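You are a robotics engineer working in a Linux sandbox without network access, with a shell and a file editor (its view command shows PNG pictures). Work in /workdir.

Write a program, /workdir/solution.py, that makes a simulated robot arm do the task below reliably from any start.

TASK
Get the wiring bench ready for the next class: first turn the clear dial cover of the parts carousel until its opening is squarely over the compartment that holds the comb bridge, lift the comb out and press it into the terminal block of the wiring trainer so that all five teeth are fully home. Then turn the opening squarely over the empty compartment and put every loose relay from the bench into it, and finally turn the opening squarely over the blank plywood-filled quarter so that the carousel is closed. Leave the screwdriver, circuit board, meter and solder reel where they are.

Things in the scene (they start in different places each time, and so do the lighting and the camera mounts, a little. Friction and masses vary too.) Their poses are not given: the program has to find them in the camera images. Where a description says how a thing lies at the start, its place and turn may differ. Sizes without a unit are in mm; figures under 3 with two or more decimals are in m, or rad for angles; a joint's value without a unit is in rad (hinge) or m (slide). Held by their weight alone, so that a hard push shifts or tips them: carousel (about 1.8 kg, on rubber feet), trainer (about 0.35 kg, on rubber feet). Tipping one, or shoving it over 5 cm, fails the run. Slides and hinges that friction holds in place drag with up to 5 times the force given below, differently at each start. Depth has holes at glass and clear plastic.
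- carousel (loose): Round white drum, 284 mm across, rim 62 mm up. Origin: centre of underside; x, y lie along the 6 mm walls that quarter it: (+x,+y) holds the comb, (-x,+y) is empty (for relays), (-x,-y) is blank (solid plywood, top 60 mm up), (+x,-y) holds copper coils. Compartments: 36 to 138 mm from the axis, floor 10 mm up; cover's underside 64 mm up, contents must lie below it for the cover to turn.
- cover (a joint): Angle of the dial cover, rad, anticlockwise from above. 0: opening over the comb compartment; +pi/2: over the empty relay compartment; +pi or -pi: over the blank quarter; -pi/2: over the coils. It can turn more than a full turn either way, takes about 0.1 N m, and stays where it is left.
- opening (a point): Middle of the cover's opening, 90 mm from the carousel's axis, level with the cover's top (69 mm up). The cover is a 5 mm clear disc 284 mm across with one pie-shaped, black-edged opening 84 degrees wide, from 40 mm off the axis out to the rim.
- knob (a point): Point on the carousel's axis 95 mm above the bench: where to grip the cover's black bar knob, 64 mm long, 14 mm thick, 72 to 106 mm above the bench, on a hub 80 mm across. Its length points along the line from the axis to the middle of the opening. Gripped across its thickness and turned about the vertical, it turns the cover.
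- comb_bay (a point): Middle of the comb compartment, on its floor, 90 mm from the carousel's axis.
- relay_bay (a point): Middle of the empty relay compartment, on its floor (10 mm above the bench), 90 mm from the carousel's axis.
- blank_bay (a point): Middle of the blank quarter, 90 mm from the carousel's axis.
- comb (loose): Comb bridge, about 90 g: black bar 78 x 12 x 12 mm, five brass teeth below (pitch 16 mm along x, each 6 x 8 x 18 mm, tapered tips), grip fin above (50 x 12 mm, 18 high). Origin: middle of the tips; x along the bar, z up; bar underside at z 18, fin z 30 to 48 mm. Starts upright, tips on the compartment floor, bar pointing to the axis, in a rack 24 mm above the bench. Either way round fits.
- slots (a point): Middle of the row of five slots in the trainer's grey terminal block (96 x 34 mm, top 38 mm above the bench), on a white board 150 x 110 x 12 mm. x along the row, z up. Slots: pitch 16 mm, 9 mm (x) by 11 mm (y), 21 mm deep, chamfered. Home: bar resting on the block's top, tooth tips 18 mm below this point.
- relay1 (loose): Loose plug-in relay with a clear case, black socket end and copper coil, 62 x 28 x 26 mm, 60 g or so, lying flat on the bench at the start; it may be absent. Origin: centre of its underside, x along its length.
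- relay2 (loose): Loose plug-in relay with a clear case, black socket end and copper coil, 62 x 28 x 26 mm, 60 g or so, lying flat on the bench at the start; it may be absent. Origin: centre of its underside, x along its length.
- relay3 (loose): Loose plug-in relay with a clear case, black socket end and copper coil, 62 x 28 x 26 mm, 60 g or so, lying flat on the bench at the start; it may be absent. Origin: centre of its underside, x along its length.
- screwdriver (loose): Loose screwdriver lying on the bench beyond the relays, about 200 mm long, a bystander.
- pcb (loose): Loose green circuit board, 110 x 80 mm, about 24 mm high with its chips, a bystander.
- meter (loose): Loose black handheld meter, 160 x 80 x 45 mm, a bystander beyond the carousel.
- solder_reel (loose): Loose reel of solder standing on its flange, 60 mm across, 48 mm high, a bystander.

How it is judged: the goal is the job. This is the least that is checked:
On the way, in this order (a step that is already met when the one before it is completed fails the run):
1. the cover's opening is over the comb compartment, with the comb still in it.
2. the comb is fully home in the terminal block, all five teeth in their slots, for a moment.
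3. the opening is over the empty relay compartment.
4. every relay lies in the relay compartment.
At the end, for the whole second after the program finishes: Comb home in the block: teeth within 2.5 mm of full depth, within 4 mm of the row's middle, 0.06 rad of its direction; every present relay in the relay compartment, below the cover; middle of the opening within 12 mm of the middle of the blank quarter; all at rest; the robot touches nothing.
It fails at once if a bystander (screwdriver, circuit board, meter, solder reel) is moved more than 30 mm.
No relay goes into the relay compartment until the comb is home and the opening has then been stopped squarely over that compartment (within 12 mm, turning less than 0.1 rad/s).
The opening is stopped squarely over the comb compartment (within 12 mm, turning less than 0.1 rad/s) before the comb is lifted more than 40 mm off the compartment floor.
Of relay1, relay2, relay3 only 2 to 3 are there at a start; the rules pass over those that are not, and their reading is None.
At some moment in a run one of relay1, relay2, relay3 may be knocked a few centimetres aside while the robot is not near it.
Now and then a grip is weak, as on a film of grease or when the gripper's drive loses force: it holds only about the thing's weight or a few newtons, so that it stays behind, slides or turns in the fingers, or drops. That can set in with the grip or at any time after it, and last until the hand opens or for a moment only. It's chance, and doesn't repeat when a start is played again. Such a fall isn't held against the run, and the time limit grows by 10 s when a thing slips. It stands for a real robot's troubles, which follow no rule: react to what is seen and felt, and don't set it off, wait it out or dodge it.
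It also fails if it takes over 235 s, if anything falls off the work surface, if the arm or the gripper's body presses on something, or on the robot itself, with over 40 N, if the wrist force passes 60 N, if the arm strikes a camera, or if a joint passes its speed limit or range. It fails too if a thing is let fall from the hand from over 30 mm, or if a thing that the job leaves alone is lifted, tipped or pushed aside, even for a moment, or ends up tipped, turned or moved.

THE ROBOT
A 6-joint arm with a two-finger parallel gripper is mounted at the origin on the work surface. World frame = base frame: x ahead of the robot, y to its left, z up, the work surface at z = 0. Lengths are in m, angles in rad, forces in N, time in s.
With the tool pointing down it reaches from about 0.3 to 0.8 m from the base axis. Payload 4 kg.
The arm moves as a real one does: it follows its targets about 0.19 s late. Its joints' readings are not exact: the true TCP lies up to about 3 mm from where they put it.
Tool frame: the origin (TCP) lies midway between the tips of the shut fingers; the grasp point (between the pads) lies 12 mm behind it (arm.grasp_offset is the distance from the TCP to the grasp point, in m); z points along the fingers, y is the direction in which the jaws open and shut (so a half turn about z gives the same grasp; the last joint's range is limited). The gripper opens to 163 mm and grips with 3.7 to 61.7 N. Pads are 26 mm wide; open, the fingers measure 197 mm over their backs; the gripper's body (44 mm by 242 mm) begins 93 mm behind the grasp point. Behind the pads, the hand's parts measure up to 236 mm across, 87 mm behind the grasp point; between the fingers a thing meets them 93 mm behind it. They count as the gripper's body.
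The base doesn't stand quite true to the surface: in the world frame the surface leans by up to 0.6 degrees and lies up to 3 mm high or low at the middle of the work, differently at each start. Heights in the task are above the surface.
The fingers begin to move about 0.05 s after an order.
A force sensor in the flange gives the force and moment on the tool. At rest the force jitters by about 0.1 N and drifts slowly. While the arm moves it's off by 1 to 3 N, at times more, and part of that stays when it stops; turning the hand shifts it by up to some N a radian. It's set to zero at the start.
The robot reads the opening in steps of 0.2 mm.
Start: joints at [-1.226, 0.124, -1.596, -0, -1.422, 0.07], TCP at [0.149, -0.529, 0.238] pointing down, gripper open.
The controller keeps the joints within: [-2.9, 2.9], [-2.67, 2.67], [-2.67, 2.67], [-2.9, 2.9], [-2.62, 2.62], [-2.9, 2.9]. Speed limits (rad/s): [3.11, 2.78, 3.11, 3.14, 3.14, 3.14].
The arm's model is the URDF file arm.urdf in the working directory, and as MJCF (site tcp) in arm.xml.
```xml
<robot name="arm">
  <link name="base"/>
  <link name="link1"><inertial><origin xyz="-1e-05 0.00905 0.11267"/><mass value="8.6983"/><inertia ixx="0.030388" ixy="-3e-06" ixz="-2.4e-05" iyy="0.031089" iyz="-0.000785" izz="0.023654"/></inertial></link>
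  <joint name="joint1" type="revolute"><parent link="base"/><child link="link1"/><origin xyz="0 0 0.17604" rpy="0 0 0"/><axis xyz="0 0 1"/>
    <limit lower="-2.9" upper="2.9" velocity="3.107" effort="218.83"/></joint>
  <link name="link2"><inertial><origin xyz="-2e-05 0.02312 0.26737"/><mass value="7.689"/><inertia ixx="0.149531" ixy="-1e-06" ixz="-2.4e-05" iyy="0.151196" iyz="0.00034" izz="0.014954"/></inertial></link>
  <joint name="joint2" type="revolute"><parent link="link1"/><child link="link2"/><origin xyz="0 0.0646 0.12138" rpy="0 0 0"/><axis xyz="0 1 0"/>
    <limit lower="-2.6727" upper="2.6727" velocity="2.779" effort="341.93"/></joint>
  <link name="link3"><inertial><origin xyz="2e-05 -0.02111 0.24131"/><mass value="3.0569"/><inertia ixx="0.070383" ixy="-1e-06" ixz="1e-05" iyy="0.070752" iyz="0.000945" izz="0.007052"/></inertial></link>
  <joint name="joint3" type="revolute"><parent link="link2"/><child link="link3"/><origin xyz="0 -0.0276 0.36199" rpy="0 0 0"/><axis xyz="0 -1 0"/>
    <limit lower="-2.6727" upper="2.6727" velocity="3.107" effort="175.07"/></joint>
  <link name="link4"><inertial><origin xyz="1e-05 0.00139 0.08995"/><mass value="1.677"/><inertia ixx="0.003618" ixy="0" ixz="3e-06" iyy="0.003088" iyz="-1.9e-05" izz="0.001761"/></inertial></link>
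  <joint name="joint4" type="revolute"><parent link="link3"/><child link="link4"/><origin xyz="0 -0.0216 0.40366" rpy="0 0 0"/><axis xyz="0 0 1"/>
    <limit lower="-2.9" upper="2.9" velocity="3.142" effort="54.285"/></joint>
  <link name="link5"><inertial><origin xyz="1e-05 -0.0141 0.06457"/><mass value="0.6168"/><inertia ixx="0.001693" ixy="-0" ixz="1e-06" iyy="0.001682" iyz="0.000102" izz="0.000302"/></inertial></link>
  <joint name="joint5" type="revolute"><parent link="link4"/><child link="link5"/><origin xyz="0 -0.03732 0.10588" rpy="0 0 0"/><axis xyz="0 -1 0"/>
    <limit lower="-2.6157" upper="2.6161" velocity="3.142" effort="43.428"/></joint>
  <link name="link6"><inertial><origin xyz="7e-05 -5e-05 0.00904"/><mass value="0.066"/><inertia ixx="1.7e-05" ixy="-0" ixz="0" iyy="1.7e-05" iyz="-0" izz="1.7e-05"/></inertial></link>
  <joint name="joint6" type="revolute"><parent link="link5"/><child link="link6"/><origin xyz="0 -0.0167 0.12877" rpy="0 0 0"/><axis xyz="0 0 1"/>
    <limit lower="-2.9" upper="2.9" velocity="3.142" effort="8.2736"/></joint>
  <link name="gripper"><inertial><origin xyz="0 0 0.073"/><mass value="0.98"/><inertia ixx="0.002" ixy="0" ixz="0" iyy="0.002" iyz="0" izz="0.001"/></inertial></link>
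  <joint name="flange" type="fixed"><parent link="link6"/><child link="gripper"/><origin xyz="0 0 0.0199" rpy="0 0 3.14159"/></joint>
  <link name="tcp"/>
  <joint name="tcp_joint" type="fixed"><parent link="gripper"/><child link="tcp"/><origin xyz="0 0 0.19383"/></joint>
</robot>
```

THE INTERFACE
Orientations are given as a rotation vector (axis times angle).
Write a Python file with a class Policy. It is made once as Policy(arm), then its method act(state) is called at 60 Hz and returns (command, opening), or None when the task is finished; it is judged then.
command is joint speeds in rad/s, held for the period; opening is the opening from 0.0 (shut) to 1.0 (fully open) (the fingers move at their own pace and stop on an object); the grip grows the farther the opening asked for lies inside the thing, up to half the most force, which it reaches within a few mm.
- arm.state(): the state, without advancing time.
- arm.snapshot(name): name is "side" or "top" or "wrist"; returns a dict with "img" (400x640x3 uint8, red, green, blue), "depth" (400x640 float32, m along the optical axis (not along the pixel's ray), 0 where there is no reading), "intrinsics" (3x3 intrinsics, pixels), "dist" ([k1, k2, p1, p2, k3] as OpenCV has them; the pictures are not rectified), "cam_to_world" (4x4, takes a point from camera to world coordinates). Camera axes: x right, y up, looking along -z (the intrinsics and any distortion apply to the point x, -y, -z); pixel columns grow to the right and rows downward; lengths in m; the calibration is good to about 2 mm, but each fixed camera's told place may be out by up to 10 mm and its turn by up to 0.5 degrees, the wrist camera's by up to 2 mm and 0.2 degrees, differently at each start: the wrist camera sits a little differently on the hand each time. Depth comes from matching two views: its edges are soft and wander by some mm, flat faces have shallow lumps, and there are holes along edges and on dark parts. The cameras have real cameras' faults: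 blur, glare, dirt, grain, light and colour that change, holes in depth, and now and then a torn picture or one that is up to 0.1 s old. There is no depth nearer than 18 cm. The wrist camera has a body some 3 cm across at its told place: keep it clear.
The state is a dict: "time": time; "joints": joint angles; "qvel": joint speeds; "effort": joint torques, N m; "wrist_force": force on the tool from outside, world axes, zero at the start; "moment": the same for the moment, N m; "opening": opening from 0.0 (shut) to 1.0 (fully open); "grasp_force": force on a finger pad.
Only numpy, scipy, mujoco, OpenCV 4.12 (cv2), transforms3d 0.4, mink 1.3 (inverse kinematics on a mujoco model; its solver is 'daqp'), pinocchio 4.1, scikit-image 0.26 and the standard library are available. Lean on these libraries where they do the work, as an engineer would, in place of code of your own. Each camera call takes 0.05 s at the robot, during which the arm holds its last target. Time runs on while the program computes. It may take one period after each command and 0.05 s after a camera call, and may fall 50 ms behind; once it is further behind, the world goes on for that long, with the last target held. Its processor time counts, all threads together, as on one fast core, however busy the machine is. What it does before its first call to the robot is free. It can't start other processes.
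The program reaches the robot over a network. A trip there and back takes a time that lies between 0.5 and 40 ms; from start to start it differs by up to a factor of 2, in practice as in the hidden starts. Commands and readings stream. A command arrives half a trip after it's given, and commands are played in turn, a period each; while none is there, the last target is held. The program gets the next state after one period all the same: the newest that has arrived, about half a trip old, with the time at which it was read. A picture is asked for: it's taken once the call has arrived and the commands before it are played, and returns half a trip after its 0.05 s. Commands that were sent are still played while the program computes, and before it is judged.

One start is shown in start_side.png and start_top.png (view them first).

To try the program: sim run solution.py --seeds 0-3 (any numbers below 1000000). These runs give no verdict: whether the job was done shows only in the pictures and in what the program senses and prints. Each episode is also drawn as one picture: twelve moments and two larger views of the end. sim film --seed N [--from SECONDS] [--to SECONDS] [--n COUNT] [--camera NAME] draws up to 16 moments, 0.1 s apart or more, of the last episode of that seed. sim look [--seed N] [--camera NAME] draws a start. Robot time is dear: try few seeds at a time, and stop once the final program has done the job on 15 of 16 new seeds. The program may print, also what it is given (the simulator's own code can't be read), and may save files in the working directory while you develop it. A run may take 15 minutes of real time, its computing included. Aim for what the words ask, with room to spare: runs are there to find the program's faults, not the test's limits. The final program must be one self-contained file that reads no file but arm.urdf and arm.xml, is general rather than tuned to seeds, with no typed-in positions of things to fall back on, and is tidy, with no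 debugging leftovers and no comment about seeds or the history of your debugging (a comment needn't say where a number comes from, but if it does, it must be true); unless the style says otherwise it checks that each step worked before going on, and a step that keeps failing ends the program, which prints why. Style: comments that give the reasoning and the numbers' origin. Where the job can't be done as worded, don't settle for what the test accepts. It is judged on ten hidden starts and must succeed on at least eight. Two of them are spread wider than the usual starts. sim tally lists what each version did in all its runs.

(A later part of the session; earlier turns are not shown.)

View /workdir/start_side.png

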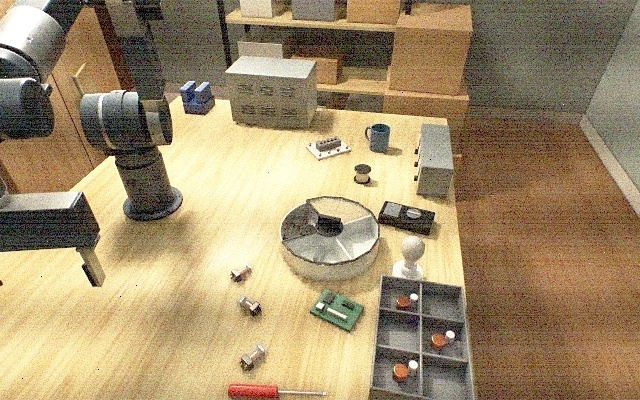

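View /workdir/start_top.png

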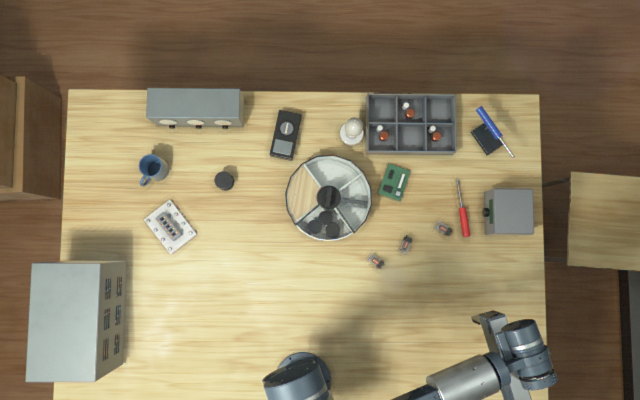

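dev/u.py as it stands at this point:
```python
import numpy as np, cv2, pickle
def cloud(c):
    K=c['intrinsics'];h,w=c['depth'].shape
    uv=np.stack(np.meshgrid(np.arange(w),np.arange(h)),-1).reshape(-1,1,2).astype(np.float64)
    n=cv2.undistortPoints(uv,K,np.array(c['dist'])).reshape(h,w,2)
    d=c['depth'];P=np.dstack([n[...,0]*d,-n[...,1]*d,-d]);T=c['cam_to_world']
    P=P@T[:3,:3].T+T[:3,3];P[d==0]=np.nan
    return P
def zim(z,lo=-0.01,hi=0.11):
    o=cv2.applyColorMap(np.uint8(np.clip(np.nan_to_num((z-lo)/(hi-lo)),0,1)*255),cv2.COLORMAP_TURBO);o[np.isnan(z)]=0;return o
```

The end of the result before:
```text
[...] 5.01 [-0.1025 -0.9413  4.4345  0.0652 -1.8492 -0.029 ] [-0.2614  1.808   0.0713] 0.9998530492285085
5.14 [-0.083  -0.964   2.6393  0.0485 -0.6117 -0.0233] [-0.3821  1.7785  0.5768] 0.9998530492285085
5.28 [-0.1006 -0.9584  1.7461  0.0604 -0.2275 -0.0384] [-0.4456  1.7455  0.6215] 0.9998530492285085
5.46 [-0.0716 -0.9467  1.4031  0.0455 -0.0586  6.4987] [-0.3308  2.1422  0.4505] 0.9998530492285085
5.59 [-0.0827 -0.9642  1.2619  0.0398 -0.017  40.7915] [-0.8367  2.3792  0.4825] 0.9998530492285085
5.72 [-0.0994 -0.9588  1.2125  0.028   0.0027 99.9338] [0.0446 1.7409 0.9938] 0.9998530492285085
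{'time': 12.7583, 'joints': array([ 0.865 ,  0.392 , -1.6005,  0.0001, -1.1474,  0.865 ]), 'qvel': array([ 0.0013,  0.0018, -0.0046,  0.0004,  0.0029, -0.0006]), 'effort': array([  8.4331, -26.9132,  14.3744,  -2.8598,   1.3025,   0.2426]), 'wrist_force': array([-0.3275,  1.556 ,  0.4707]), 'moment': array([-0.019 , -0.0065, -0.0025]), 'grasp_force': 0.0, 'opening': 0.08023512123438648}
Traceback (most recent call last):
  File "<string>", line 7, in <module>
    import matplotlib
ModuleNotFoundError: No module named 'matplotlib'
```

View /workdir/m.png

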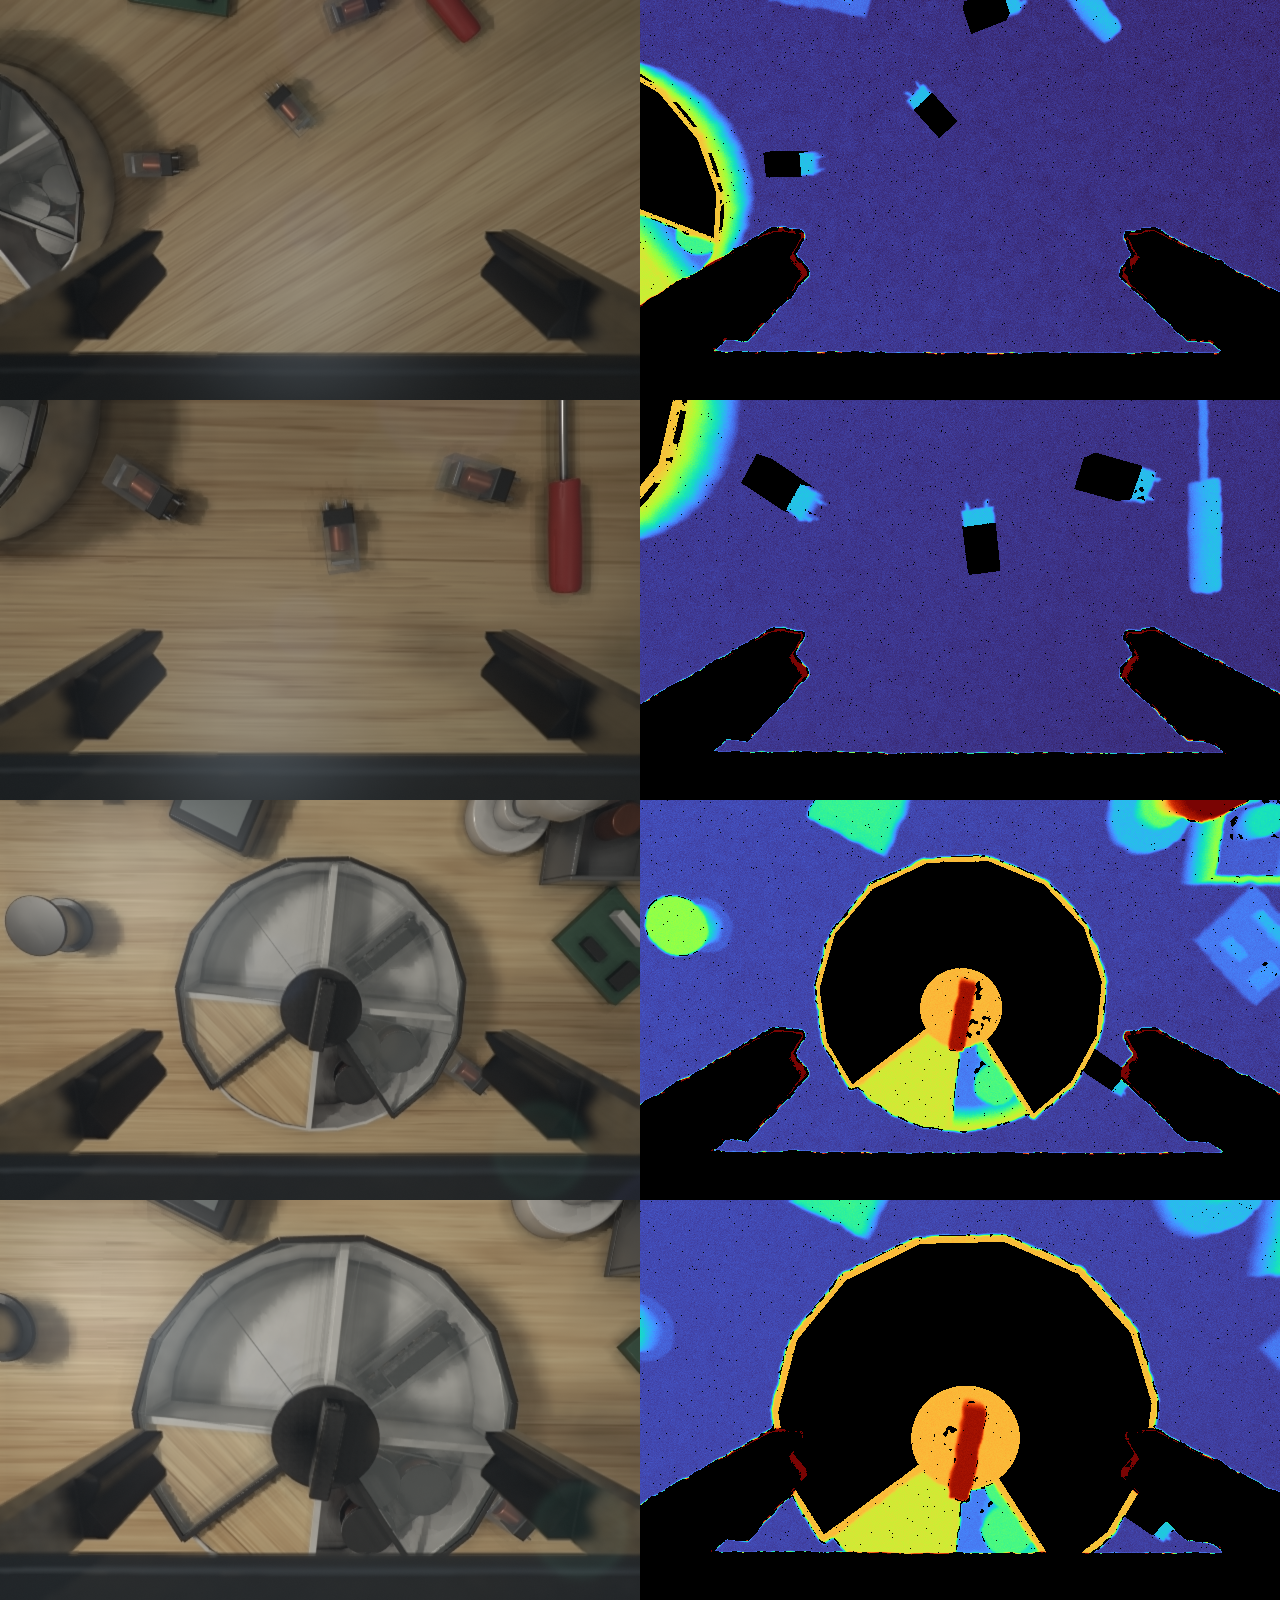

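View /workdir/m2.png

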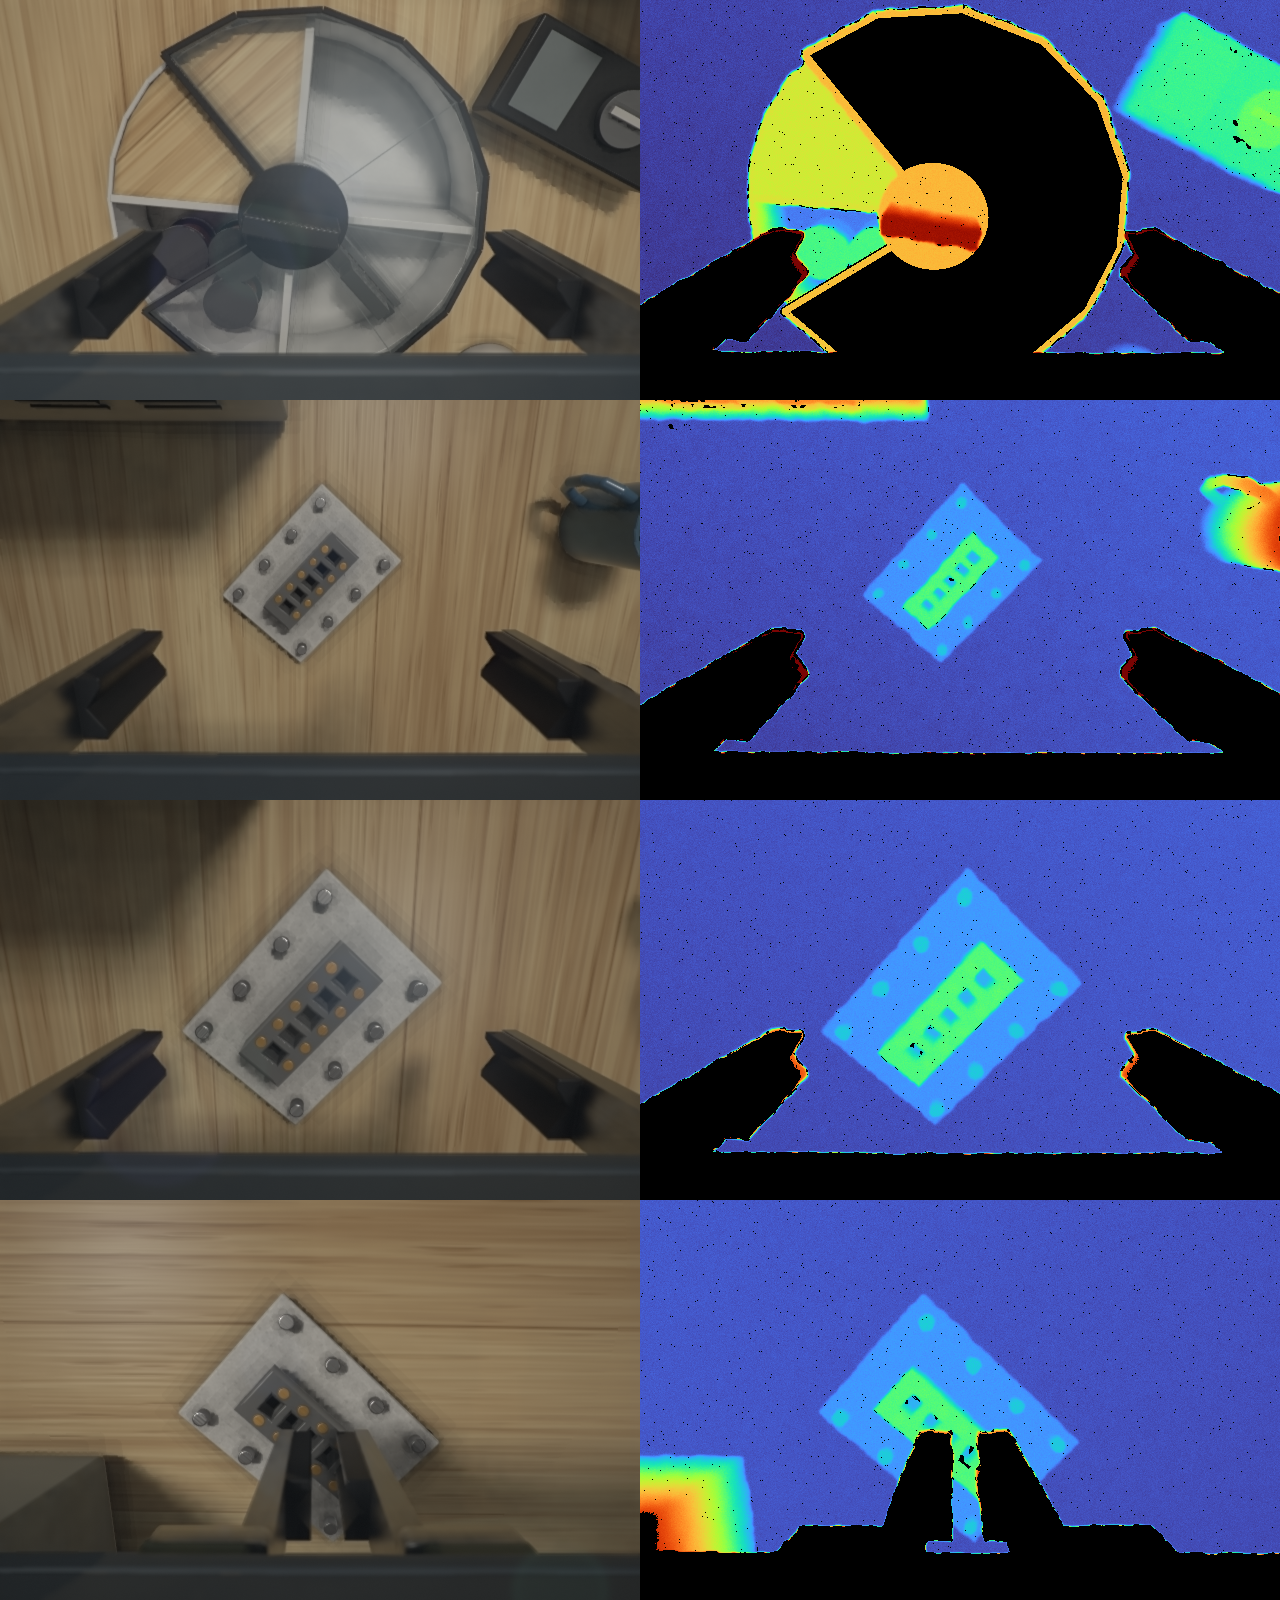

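```bash
cd /workdir; cat >> dev/u.py <<'E'
np.set_printoptions(precision=4,suppress=True,linewidth=200)
def plane(P):
    p=P[::4,::4].reshape(-1,3);p=p[np.isfinite(p[:,2])];w=np.array([0,0,0.])
    for t in [.012,.006,.003,.002]:
        A=np.c_[p[:,:2],np.ones(len(p))];m=abs(A@w-p[:,2])<t;w=np.linalg.lstsq(A[m],p[m,2],rcond=None)[0]
    return w,np.std((A@w-p[:,2])[m])
def ortho(c,im,C,z,half,res,yaw=0):
    g=np.arange(-half,half,res);X,Y=np.meshgrid(g,-g)
    P=np.dstack([C[0]+X*np.cos(yaw)-Y*np.sin(yaw),C[1]+X*np.sin(yaw)+Y*np.cos(yaw),np.full_like(X,z)]);T=c['cam_to_world']
    Q=(P-T[:3,3])@T[:3,:3]*[1,-1,-1]
    uv=cv2.projectPoints(Q.reshape(-1,3),np.zeros(3),np.zeros(3),c['intrinsics'],np.array(c['dist']))[0].reshape(*X.shape,2).astype(np.float32)
    return cv2.remap(im,uv[...,0],uv[...,1],cv2.INTER_CUBIC)
E
cat > dev/a1.py <<'E'
from u import *
from scipy import ndimage as ndi
rows=[]
for f in (1,2,3):
  S,L=pickle.load(open(f'data/d1_{f}.pkl','rb'))
  for c in S[1:]:
    P=cloud(c);w,sd=plane(P);H=P[...,2]-(P[...,0]*w[0]+P[...,1]*w[1]+w[2]);t=c['tcp'][:3,3]
    print(c['name'],(np.linalg.inv(c['tcp'])@c['cam_to_world'])[:3,3],w[:2],'z@.5,0',round(w@[.5,0,1],4),'z@t',round(w@[*t[:2],1],4),round(sd,4),end=' ')
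    r=np.linalg.norm(P[...,:2]-t[:2],axis=2)
    if c['name']=='car':
        m=(r<.05)&(H>.1)&(H<.115);R=cv2.minAreaRect(P[m][:,:2].astype('f4')*1000);print(np.median(H[m]).round(4),np.round([*R[0],*R[1],R[2]],1),np.median(H[(r<.04)&(abs(H-.072)<.005)]).round(4),end='')
    if c['name']=='tr':
        m=(r<.07)&(H>.034)&(H<.042);m=ndi.binary_opening(m);R=cv2.minAreaRect(P[m][:,:2].astype('f4')*1000);print(np.median(H[m]).round(4),np.round([*R[0],*R[1],R[2]],1),end='')
    print()
  c=S[7];P=cloud(c);m=(np.linalg.norm(P[...,:2]-c['tcp'][:2,3],axis=2)<.07)&(P[...,2]>.032);C=P[m].mean(0)
  a=[ortho(c,c['img'][...,::-1],C,C[2],.06,.0003),ortho(c,zim(P[...,2],0,.045),C,C[2],.06,.0003)]
  c=S[2];P=cloud(c);m=(c['depth']==0)[40:200,250:500];m=ndi.binary_opening(m,iterations=3);l,n=ndi.label(m);v,u=ndi.center_of_mass(l==1);C=np.nanmean(P[int(v)+40-30:int(v)+70,int(u)+220:int(u)+280],axis=(0,1))
  a+=[ortho(c,c['img'][...,::-1],C,.026,.06,.0003),ortho(c,zim(P[...,2],0,.045),C,.026,.06,.0003)]
  rows.append(np.hstack(a))
cv2.imwrite('m.png',np.vstack(rows))
E
python dev/a1.py
```

View /workdir/m.png

```text
relays [ 0.0664 -0.0051 -0.1734] [-0.0003  0.0034] z@.5,0 -0.0034 z@t -0.0044 0.0008 
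relays [ 0.0664 -0.0051 -0.1734] [0.001  0.0031] z@.5,0 -0.0032 z@t -0.0042 0.0007 
car [ 0.0664 -0.0051 -0.1734] [0.0021 0.003 ] z@.5,0 -0.0022 z@t -0.0018 0.0008 0.1063 [633.8  27.3  13.7  61.4  80.4] 0.0727
car [ 0.0664 -0.0051 -0.1734] [0.002 0.003] z@.5,0 -0.002 z@t -0.0017 0.0007 0.1063 [634.3  27.5  14.5  62.   79.8] 0.0727
car [ 0.0664 -0.0051 -0.1734] [0.0041 0.0053] z@.5,0 -0.0025 z@t -0.0017 0.0007 0.1062 [634.8  26.7  16.   63.5  80.1] 0.0727
tr [ 0.0664 -0.0051 -0.1734] [0.0052 0.006 ] z@.5,0 -0.0015 z@t 0.0007 0.0008 0.0383 [414.5 440.4  96.3  34.6  46.5]
tr [ 0.0665 -0.005  -0.1738] [0.0051 0.0061] z@.5,0 -0.0014 z@t 0.0009 0.0007 0.0384 [413.8 440.3  97.1  34.8  47.3]
tr [ 0.0664 -0.0051 -0.1734] [0.0032 0.0038] z@.5,0 -0.0005 z@t 0.0008 0.0007 0.0384 [415.5 445.1  86.8  35.8  47. ]
relays [ 0.0664 -0.0051 -0.1734] [-0.0099 -0.0016] z@.5,0 -0.0009 z@t 0.0003 0.0008 
relays [ 0.0664 -0.0051 -0.1734] [-0.01   -0.0019] z@.5,0 -0.0009 z@t 0.0002 0.0007 
car [ 0.0664 -0.0048 -0.1732] [-0.0087 -0.0022] z@.5,0 -0.0005 z@t -0.0015 0.0008 0.1063 [611.4  38.1  14.6  63.2  76.3] 0.0726
car [ 0.0665 -0.0051 -0.1735] [-0.0091 -0.002 ] z@.5,0 -0.0003 z@t -0.0014 0.0007 0.1064 [610.3  38.8  15.5  64.3  76.8] 0.0726
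car [ 0.0664 -0.0051 -0.1734] [-0.0082 -0.0033] z@.5,0 -0.0003 z@t -0.0014 0.0007 0.1063 [610.4  36.8  16.8  63.6  77.3] 0.0726
tr [ 0.0663 -0.0049 -0.1733] [-0.0073 -0.0025] z@.5,0 0.0003 z@t 0.0002 0.0008 0.0383 [402.5 334.8  34.6  96.5  64.9]
tr [ 0.0666 -0.005  -0.1741] [-0.0074 -0.0026] z@.5,0 0.0005 z@t 0.0004 0.0007 0.0384 [402.2 334.4  36.1  97.4  64.8]
tr [ 0.0664 -0.0051 -0.1733] [-0.0083 -0.0014] z@.5,0 0.0 z@t 0.0004 0.0007 0.0384 [402.3 337.   35.   96.8  64.7]
relays [ 0.0664 -0.0051 -0.1734] [0.0088 0.0022] z@.5,0 -0.004 z@t -0.0054 0.0008 
relays [ 0.0664 -0.0051 -0.1736] [0.0081 0.0021] z@.5,0 -0.0039 z@t -0.0049 0.0007 
car [ 0.0664 -0.0051 -0.1734] [0.0093 0.0019] z@.5,0 -0.0037 z@t -0.0029 0.0008 0.1062 [567.8  52.   63.2  15.6  60.6] 0.0725
car [ 0.0664 -0.0051 -0.1734] [0.0091 0.002 ] z@.5,0 -0.0035 z@t -0.0027 0.0007 0.1062 [567.   52.2  64.7  15.7  60.1] 0.0725
car [ 0.0664 -0.0051 -0.1734] [ 0.0092 -0.0002] z@.5,0 -0.0033 z@t -0.0027 0.0007 0.1062 [567.2  52.8  64.6  14.7  59.5] 0.0724
tr [ 0.0664 -0.0051 -0.1734] [0.0101 0.0007] z@.5,0 -0.0029 z@t -0.0032 0.0008 0.0381 [434.6 381.2  95.5  34.8  29.6]
tr [ 0.0664 -0.0051 -0.1734] [0.01   0.0007] z@.5,0 -0.0027 z@t -0.0029 0.0007 0.0382 [434.  380.9  97.5  35.3  29.4]
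tr [ 0.0664 -0.0051 -0.1733] [0.01   0.0025] z@.5,0 -0.0033 z@t -0.0029 0.0007 0.0382 [433.9 380.8  97.4  34.8  29.3]
```

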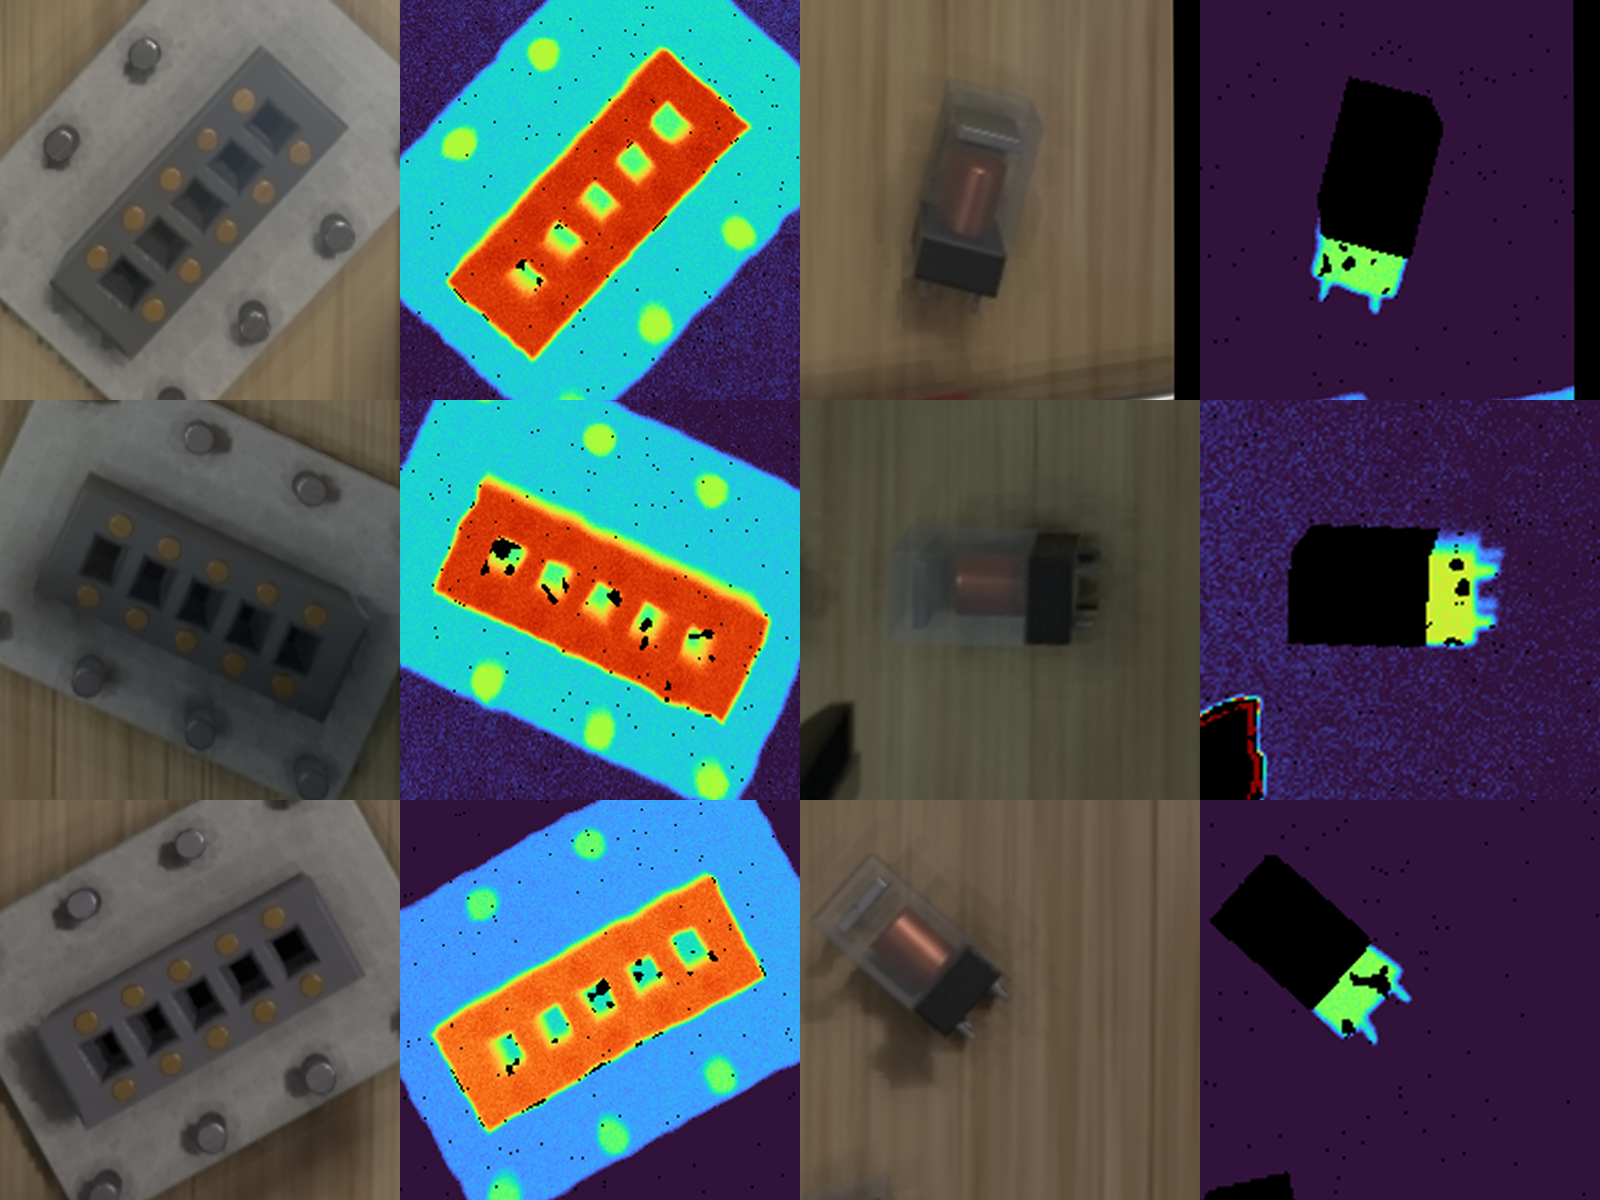

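```bash
cd /workdir; cat > dev/a2.py <<'E'
from u import *
rows=[]
for f,C,a in ((1,(.6338,.0273),80.4),(2,(.6114,.0381),76.3),(3,(.5678,.052),60.6)):
  S,L=pickle.load(open(f'data/d1_{f}.pkl','rb'))
  c=S[3];P=cloud(c);w,_=plane(P);z0=w@[*C,1]
  rows.append(np.vstack([ortho(c,c['img'][...,::-1],C,z0+.062,.15,.0005),ortho(c,zim(P[...,2]-z0,0.05,.08),C,z0+.070,.15,.0005)]))
cv2.imwrite('m.png',np.hstack(rows))
E
python dev/a2.py
cat > dev/lay.py <<'E'
import numpy as np
from scipy.optimize import minimize
import itertools,sys
from multiprocessing import Pool
def rect(c,t,a,b):
    e=np.array([np.cos(t),np.sin(t)]);n=np.array([-e[1],e[0]]);return np.array([c+e*a*i+n*b*j for i,j in((1,1),(-1,1),(-1,-1),(1,-1))])
def sep(A,B):
    best=-1e9
    for P,Q in((A,B),(B,A)):
        for i in range(4):
            e=P[i]-P[i-1];n=np.array([e[1],-e[0]])/np.hypot(*e);best=max(best,((Q-P[i])@n).min())
    return best
def segd(A):
    d=[]
    for i in range(4):
        e=A[i]-A[i-1];t=np.clip(-A[i-1]@e/(e@e),0,1);d.append(np.hypot(*(A[i-1]+t*e)))
    return min(d)
h=np.radians(float(sys.argv[1]));EDGE=float(sys.argv[2])
def ins(A): return [*(137-np.hypot(*A.T)),*(A@[np.sin(h),np.cos(h)]-EDGE),*(A@[np.sin(h),-np.cos(h)]-EDGE),segd(A)-40]
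def cons(x,modes):
    out=[];prev=[]
    for k,m in enumerate(modes):
        c=x[4*k:4*k+2];t=x[4*k+2]/50;o=x[4*k+3];e=np.array([np.cos(t),np.sin(t)])
        R=rect(c,t,31,14);F=rect(c+o*e,t,13,14+17+2) if m==0 else rect(c,t,31+19,13)
        for A in(R,F): out+=ins(A)+[sep(A,p) for p in prev]
        prev.append(R)
    return np.array(out)-x[-1]
def go(a):
    modes,s=a;r=np.random.default_rng(s)
    x=np.r_[np.concatenate([[r.uniform(60,120),r.uniform(-50,50),r.uniform(0,157),0] for _ in modes]),0]
    b=[(None,None)]*3+[(-8,8)]
    o=minimize(lambda x:-x[-1],x,method='SLSQP',bounds=b*len(modes)+[(None,None)],constraints={'type':'ineq','fun':cons,'args':(modes,)},options={'maxiter':60})
    return o.x[-1]+cons(o.x,modes).min(),modes,o.x
with Pool(4) as p: R=p.map(go,[(m,s) for m in[(0,0,0),(1,0,0),(0,1,0),(0,0,1),(1,1,0)] for s in range(60 if m==(0,0,0) else 20)])
R.sort(key=lambda r:-r[0])
for c,m,x in R[:12]:
    x=x[:-1].reshape(-1,4);x[:,2]=np.degrees(x[:,2]/50)%180;print(round(c,1),m,x.round(0).tolist())
E
OMP_NUM_THREADS=1 python dev/lay.py 42 0
```

View /workdir/m.png

```text
2.8 (0, 0, 1) [[92.0, 39.0, 6.0, 8.0], [103.0, -11.0, 121.0, 7.0], [79.0, -31.0, 121.0, 0.0]]
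2.7 (0, 0, 1) [[95.0, -38.0, 160.0, 8.0], [78.0, 21.0, 104.0, 8.0], [108.0, 27.0, 104.0, 0.0]]
2.5 (0, 1, 0) [[79.0, -22.0, 76.0, 8.0], [109.0, -27.0, 76.0, 0.0], [95.0, 41.0, 75.0, -8.0]]
2.3 (0, 0, 1) [[95.0, 42.0, 77.0, -8.0], [76.0, -20.0, 81.0, -5.0], [109.0, -27.0, 76.0, 0.0]]
2.2 (0, 0, 1) [[95.0, -39.0, 158.0, -8.0], [103.0, 12.0, 64.0, -8.0], [67.0, 14.0, 66.0, 0.0]]
2.1 (0, 1, 0) [[79.0, 22.0, 104.0, -1.0], [109.0, 27.0, 104.0, 0.0], [94.0, -39.0, 46.0, -8.0]]
2.1 (1, 1, 0) [[66.0, 13.0, 67.0, 0.0], [110.0, 21.0, 101.0, 0.0], [94.0, -40.0, 106.0, 8.0]]
2.1 (1, 1, 0) [[66.0, -13.0, 113.0, 0.0], [110.0, -21.0, 79.0, 0.0], [94.0, 40.0, 74.0, -8.0]]
2.1 (0, 0, 0) [[97.0, -39.0, 32.0, -7.0], [96.0, 39.0, 144.0, -8.0], [68.0, 1.0, 54.0, 8.0]]
2.0 (0, 1, 0) [[103.0, 18.0, 64.0, -8.0], [70.0, 19.0, 64.0, 0.0], [96.0, -39.0, 34.0, -8.0]]
2.0 (0, 1, 0) [[103.0, 18.0, 64.0, -8.0], [70.0, 19.0, 64.0, 0.0], [96.0, -39.0, 34.0, -8.0]]
2.0 (0, 0, 1) [[95.0, 39.0, 140.0, 8.0], [94.0, -37.0, 140.0, -8.0], [87.0, 7.0, 140.0, 0.0]]
```

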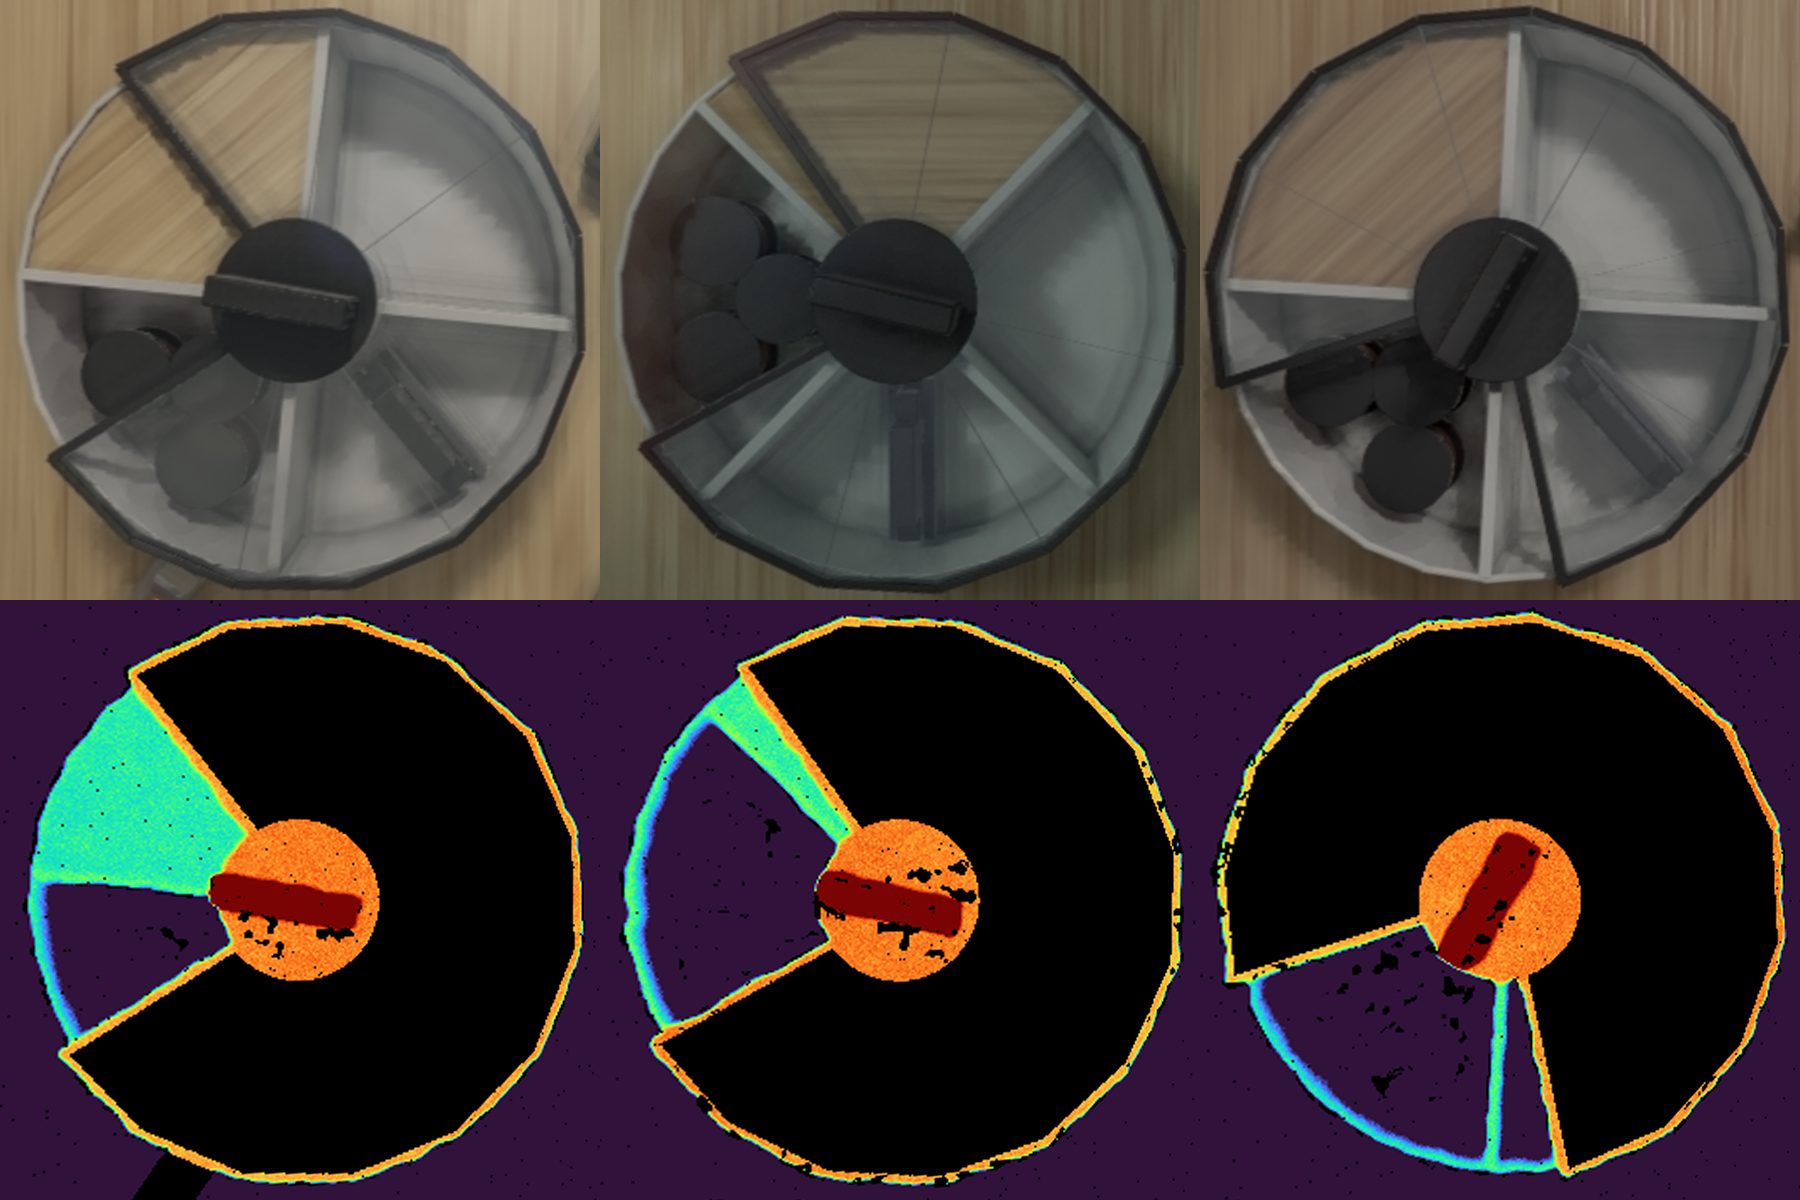

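```bash
cd /workdir; python - <<'E'
s=open('dev/lay.py').read()
s=s.replace("for A in(R,F): out+=ins(A)+[sep(A,p) for p in prev]","F0=rect(c+o*e,t,13,31)\n        out+=ins(R)+ins(F0)+[sep(R,p) for p in prev]\n        if k<int(sys.argv[3]): out+=[sep(F0,p)-1.5+x[-1] for p in prev]")
s=s.replace("[(0,0,0),(1,0,0),(0,1,0),(0,0,1),(1,1,0)]","[(0,0,0)]").replace("range(60 if","range(200 if").replace("(-8,8)","(-10,10)").replace("R[:12]","R[:40:3]")
s=s.replace("return o.x[-1]+cons(o.x,modes).min()","return o.x[-1]+10*min(0,cons(o.x,modes).min())")
open('dev/lay2.py','w').write(s)
E
for k in 3 2; do OMP_NUM_THREADS=1 python dev/lay2.py 42 0 $k; echo; done
```

```text
3.6 (0, 0, 0) [[97.0, -38.0, 39.0, -10.0], [97.0, 38.0, 141.0, 10.0], [69.0, 2.0, 125.0, -10.0]]
3.6 (0, 0, 0) [[97.0, 38.0, 141.0, -10.0], [97.0, -38.0, 39.0, -10.0], [69.0, -2.0, 55.0, 10.0]]
3.6 (0, 0, 0) [[97.0, 38.0, 141.0, 10.0], [97.0, -38.0, 39.0, 10.0], [69.0, 2.0, 125.0, -10.0]]
3.3 (0, 0, 0) [[97.0, 39.0, 141.0, 10.0], [96.0, -37.0, 33.0, 4.0], [68.0, -1.0, 55.0, 10.0]]
2.4 (0, 0, 0) [[98.0, 40.0, 142.0, 10.0], [98.0, -40.0, 38.0, -10.0], [73.0, -0.0, 0.0, 5.0]]
2.4 (0, 0, 0) [[97.0, -40.0, 36.0, -10.0], [74.0, -2.0, 6.0, -10.0], [98.0, 40.0, 142.0, 10.0]]
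2.1 (0, 0, 0) [[98.0, 41.0, 142.0, 10.0], [74.0, 3.0, 172.0, 10.0], [94.0, -40.0, 151.0, -10.0]]
1.9 (0, 0, 0) [[95.0, 42.0, 24.0, 10.0], [76.0, -1.0, 27.0, -10.0], [96.0, -40.0, 58.0, -10.0]]
1.7 (0, 0, 0) [[73.0, 1.0, 175.0, 0.0], [94.0, -41.0, 152.0, 10.0], [97.0, 42.0, 138.0, 10.0]]
1.7 (0, 0, 0) [[95.0, -42.0, 156.0, -10.0], [76.0, 1.0, 153.0, -10.0], [93.0, 41.0, 4.0, 10.0]]
1.7 (0, 0, 0) [[97.0, 43.0, 84.0, -10.0], [98.0, -41.0, 37.0, -10.0], [73.0, -1.0, 174.0, -9.0]]
1.7 (0, 0, 0) [[98.0, -41.0, 37.0, -10.0], [95.0, 42.0, 24.0, 10.0], [66.0, -5.0, 120.0, -10.0]]
1.6 (0, 0, 0) [[94.0, -41.0, 150.0, -10.0], [98.0, 41.0, 145.0, 8.0], [66.0, 4.0, 60.0, 10.0]]
1.5 (0, 0, 0) [[98.0, -42.0, 37.0, -10.0], [76.0, -0.0, 26.0, -10.0], [95.0, 42.0, 26.0, 10.0]]

6.0 (0, 0, 0) [[96.0, 34.0, 139.0, 10.0], [70.0, -11.0, 47.0, 10.0], [95.0, -35.0, 47.0, -10.0]]
6.0 (0, 0, 0) [[96.0, -34.0, 41.0, -10.0], [70.0, 11.0, 133.0, -10.0], [95.0, 35.0, 133.0, 10.0]]
6.0 (0, 0, 0) [[96.0, -34.0, 41.0, -10.0], [95.0, 35.0, 133.0, 10.0], [70.0, 11.0, 133.0, -10.0]]
6.0 (0, 0, 0) [[96.0, 34.0, 139.0, 10.0], [95.0, -35.0, 47.0, -10.0], [70.0, -11.0, 47.0, 10.0]]
6.0 (0, 0, 0) [[95.0, -35.0, 47.0, -10.0], [96.0, 34.0, 139.0, 10.0], [70.0, -11.0, 47.0, 10.0]]
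5.6 (0, 0, 0) [[70.0, -13.0, 44.0, 8.0], [95.0, 36.0, 133.0, 10.0], [95.0, -35.0, 44.0, -10.0]]
5.5 (0, 0, 0) [[92.0, -31.0, 11.0, 0.0], [91.0, 37.0, 11.0, 10.0], [80.0, 1.0, 11.0, 0.0]]
5.5 (0, 0, 0) [[92.0, 31.0, 169.0, 5.0], [91.0, -37.0, 169.0, -10.0], [98.0, -4.0, 169.0, 0.0]]
5.4 (0, 0, 0) [[92.0, -34.0, 178.0, -5.0], [92.0, 33.0, 178.0, 1.0], [100.0, -1.0, 178.0, 0.0]]
5.1 (0, 0, 0) [[91.0, 37.0, 11.0, 10.0], [96.0, -36.0, 40.0, -10.0], [71.0, -14.0, 40.0, 4.0]]
4.6 (0, 0, 0) [[92.0, 34.0, 179.0, 2.0], [72.0, -15.0, 40.0, 3.0], [97.0, -37.0, 40.0, -10.0]]
4.3 (0, 0, 0) [[94.0, -38.0, 158.0, -10.0], [74.0, 14.0, 140.0, -0.0], [97.0, 37.0, 140.0, 10.0]]
4.2 (0, 0, 0) [[92.0, 38.0, 7.0, 6.0], [73.0, -15.0, 48.0, 4.0], [95.0, -38.0, 48.0, -10.0]]
4.1 (0, 0, 0) [[97.0, 37.0, 143.0, 10.0], [76.0, -3.0, 169.0, 10.0], [91.0, -39.0, 169.0, -10.0]]
```

```bash
cd /workdir; for o in 0 5; do sed "s/(-10,10)/(-$o,$o)/; s/R\[:40:3\]/R[:20:3]/; s/x.round(0)/x.round(1)/" dev/lay2.py > dev/lay3.py; OMP_NUM_THREADS=1 python dev/lay3.py 42 0 3; echo; done
```

```text
0.7 (0, 0, 0) [[94.2, -40.8, 43.4, 0.0], [70.3, -0.5, 133.4, 0.0], [93.7, 41.3, 43.4, 0.0]]
0.6 (0, 0, 0) [[94.3, -40.9, 42.8, 0.0], [70.1, -1.2, 132.8, 0.0], [94.3, 41.2, 87.4, 0.0]]
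0.5 (0, 0, 0) [[94.4, 41.0, 137.4, 0.0], [70.0, 1.5, 47.4, 0.0], [93.8, -41.3, 1.8, 0.0]]
0.5 (0, 0, 0) [[96.4, -40.3, 24.2, 0.0], [94.4, 41.0, 137.5, 0.0], [70.0, 1.6, 47.5, 0.0]]
0.4 (0, 0, 0) [[94.2, -40.8, 43.4, 0.0], [70.3, -0.6, 133.4, 0.0], [93.7, 41.3, 43.2, 0.0]]
0.3 (0, 0, 0) [[94.5, -41.1, 41.8, 0.0], [69.8, -2.4, 131.8, 0.0], [96.7, 41.1, 113.0, 0.0]]
0.3 (0, 0, 0) [[95.9, 40.2, 160.2, 0.0], [96.4, -40.7, 24.1, 0.0], [73.8, 0.0, 70.2, 0.0]]

2.2 (0, 0, 0) [[95.9, 39.1, 141.5, 5.0], [96.8, -39.0, 32.9, -5.0], [69.5, -0.2, 51.5, 5.0]]
2.2 (0, 0, 0) [[95.9, 39.1, 141.5, 5.0], [96.8, -39.0, 32.9, -5.0], [69.5, -0.2, 51.5, 5.0]]
2.2 (0, 0, 0) [[96.8, 39.0, 147.1, 5.0], [95.9, -39.1, 38.5, -5.0], [69.5, 0.2, 128.5, -5.0]]
1.7 (0, 0, 0) [[96.8, 39.0, 147.3, 5.0], [95.9, -39.1, 38.6, -5.0], [69.5, 0.2, 128.6, -5.0]]
1.5 (0, 0, 0) [[97.1, 40.2, 147.7, 5.0], [73.3, 0.3, 8.8, 4.2], [95.6, -43.7, 100.6, 5.0]]
1.3 (0, 0, 0) [[96.7, -40.5, 35.2, -5.0], [68.4, -3.8, 125.2, -5.0], [94.0, 40.2, 35.2, 5.0]]
1.2 (0, 0, 0) [[96.8, -40.6, 34.9, 5.0], [95.5, 41.4, 23.4, 5.0], [68.3, -4.2, 124.9, -5.0]]
```

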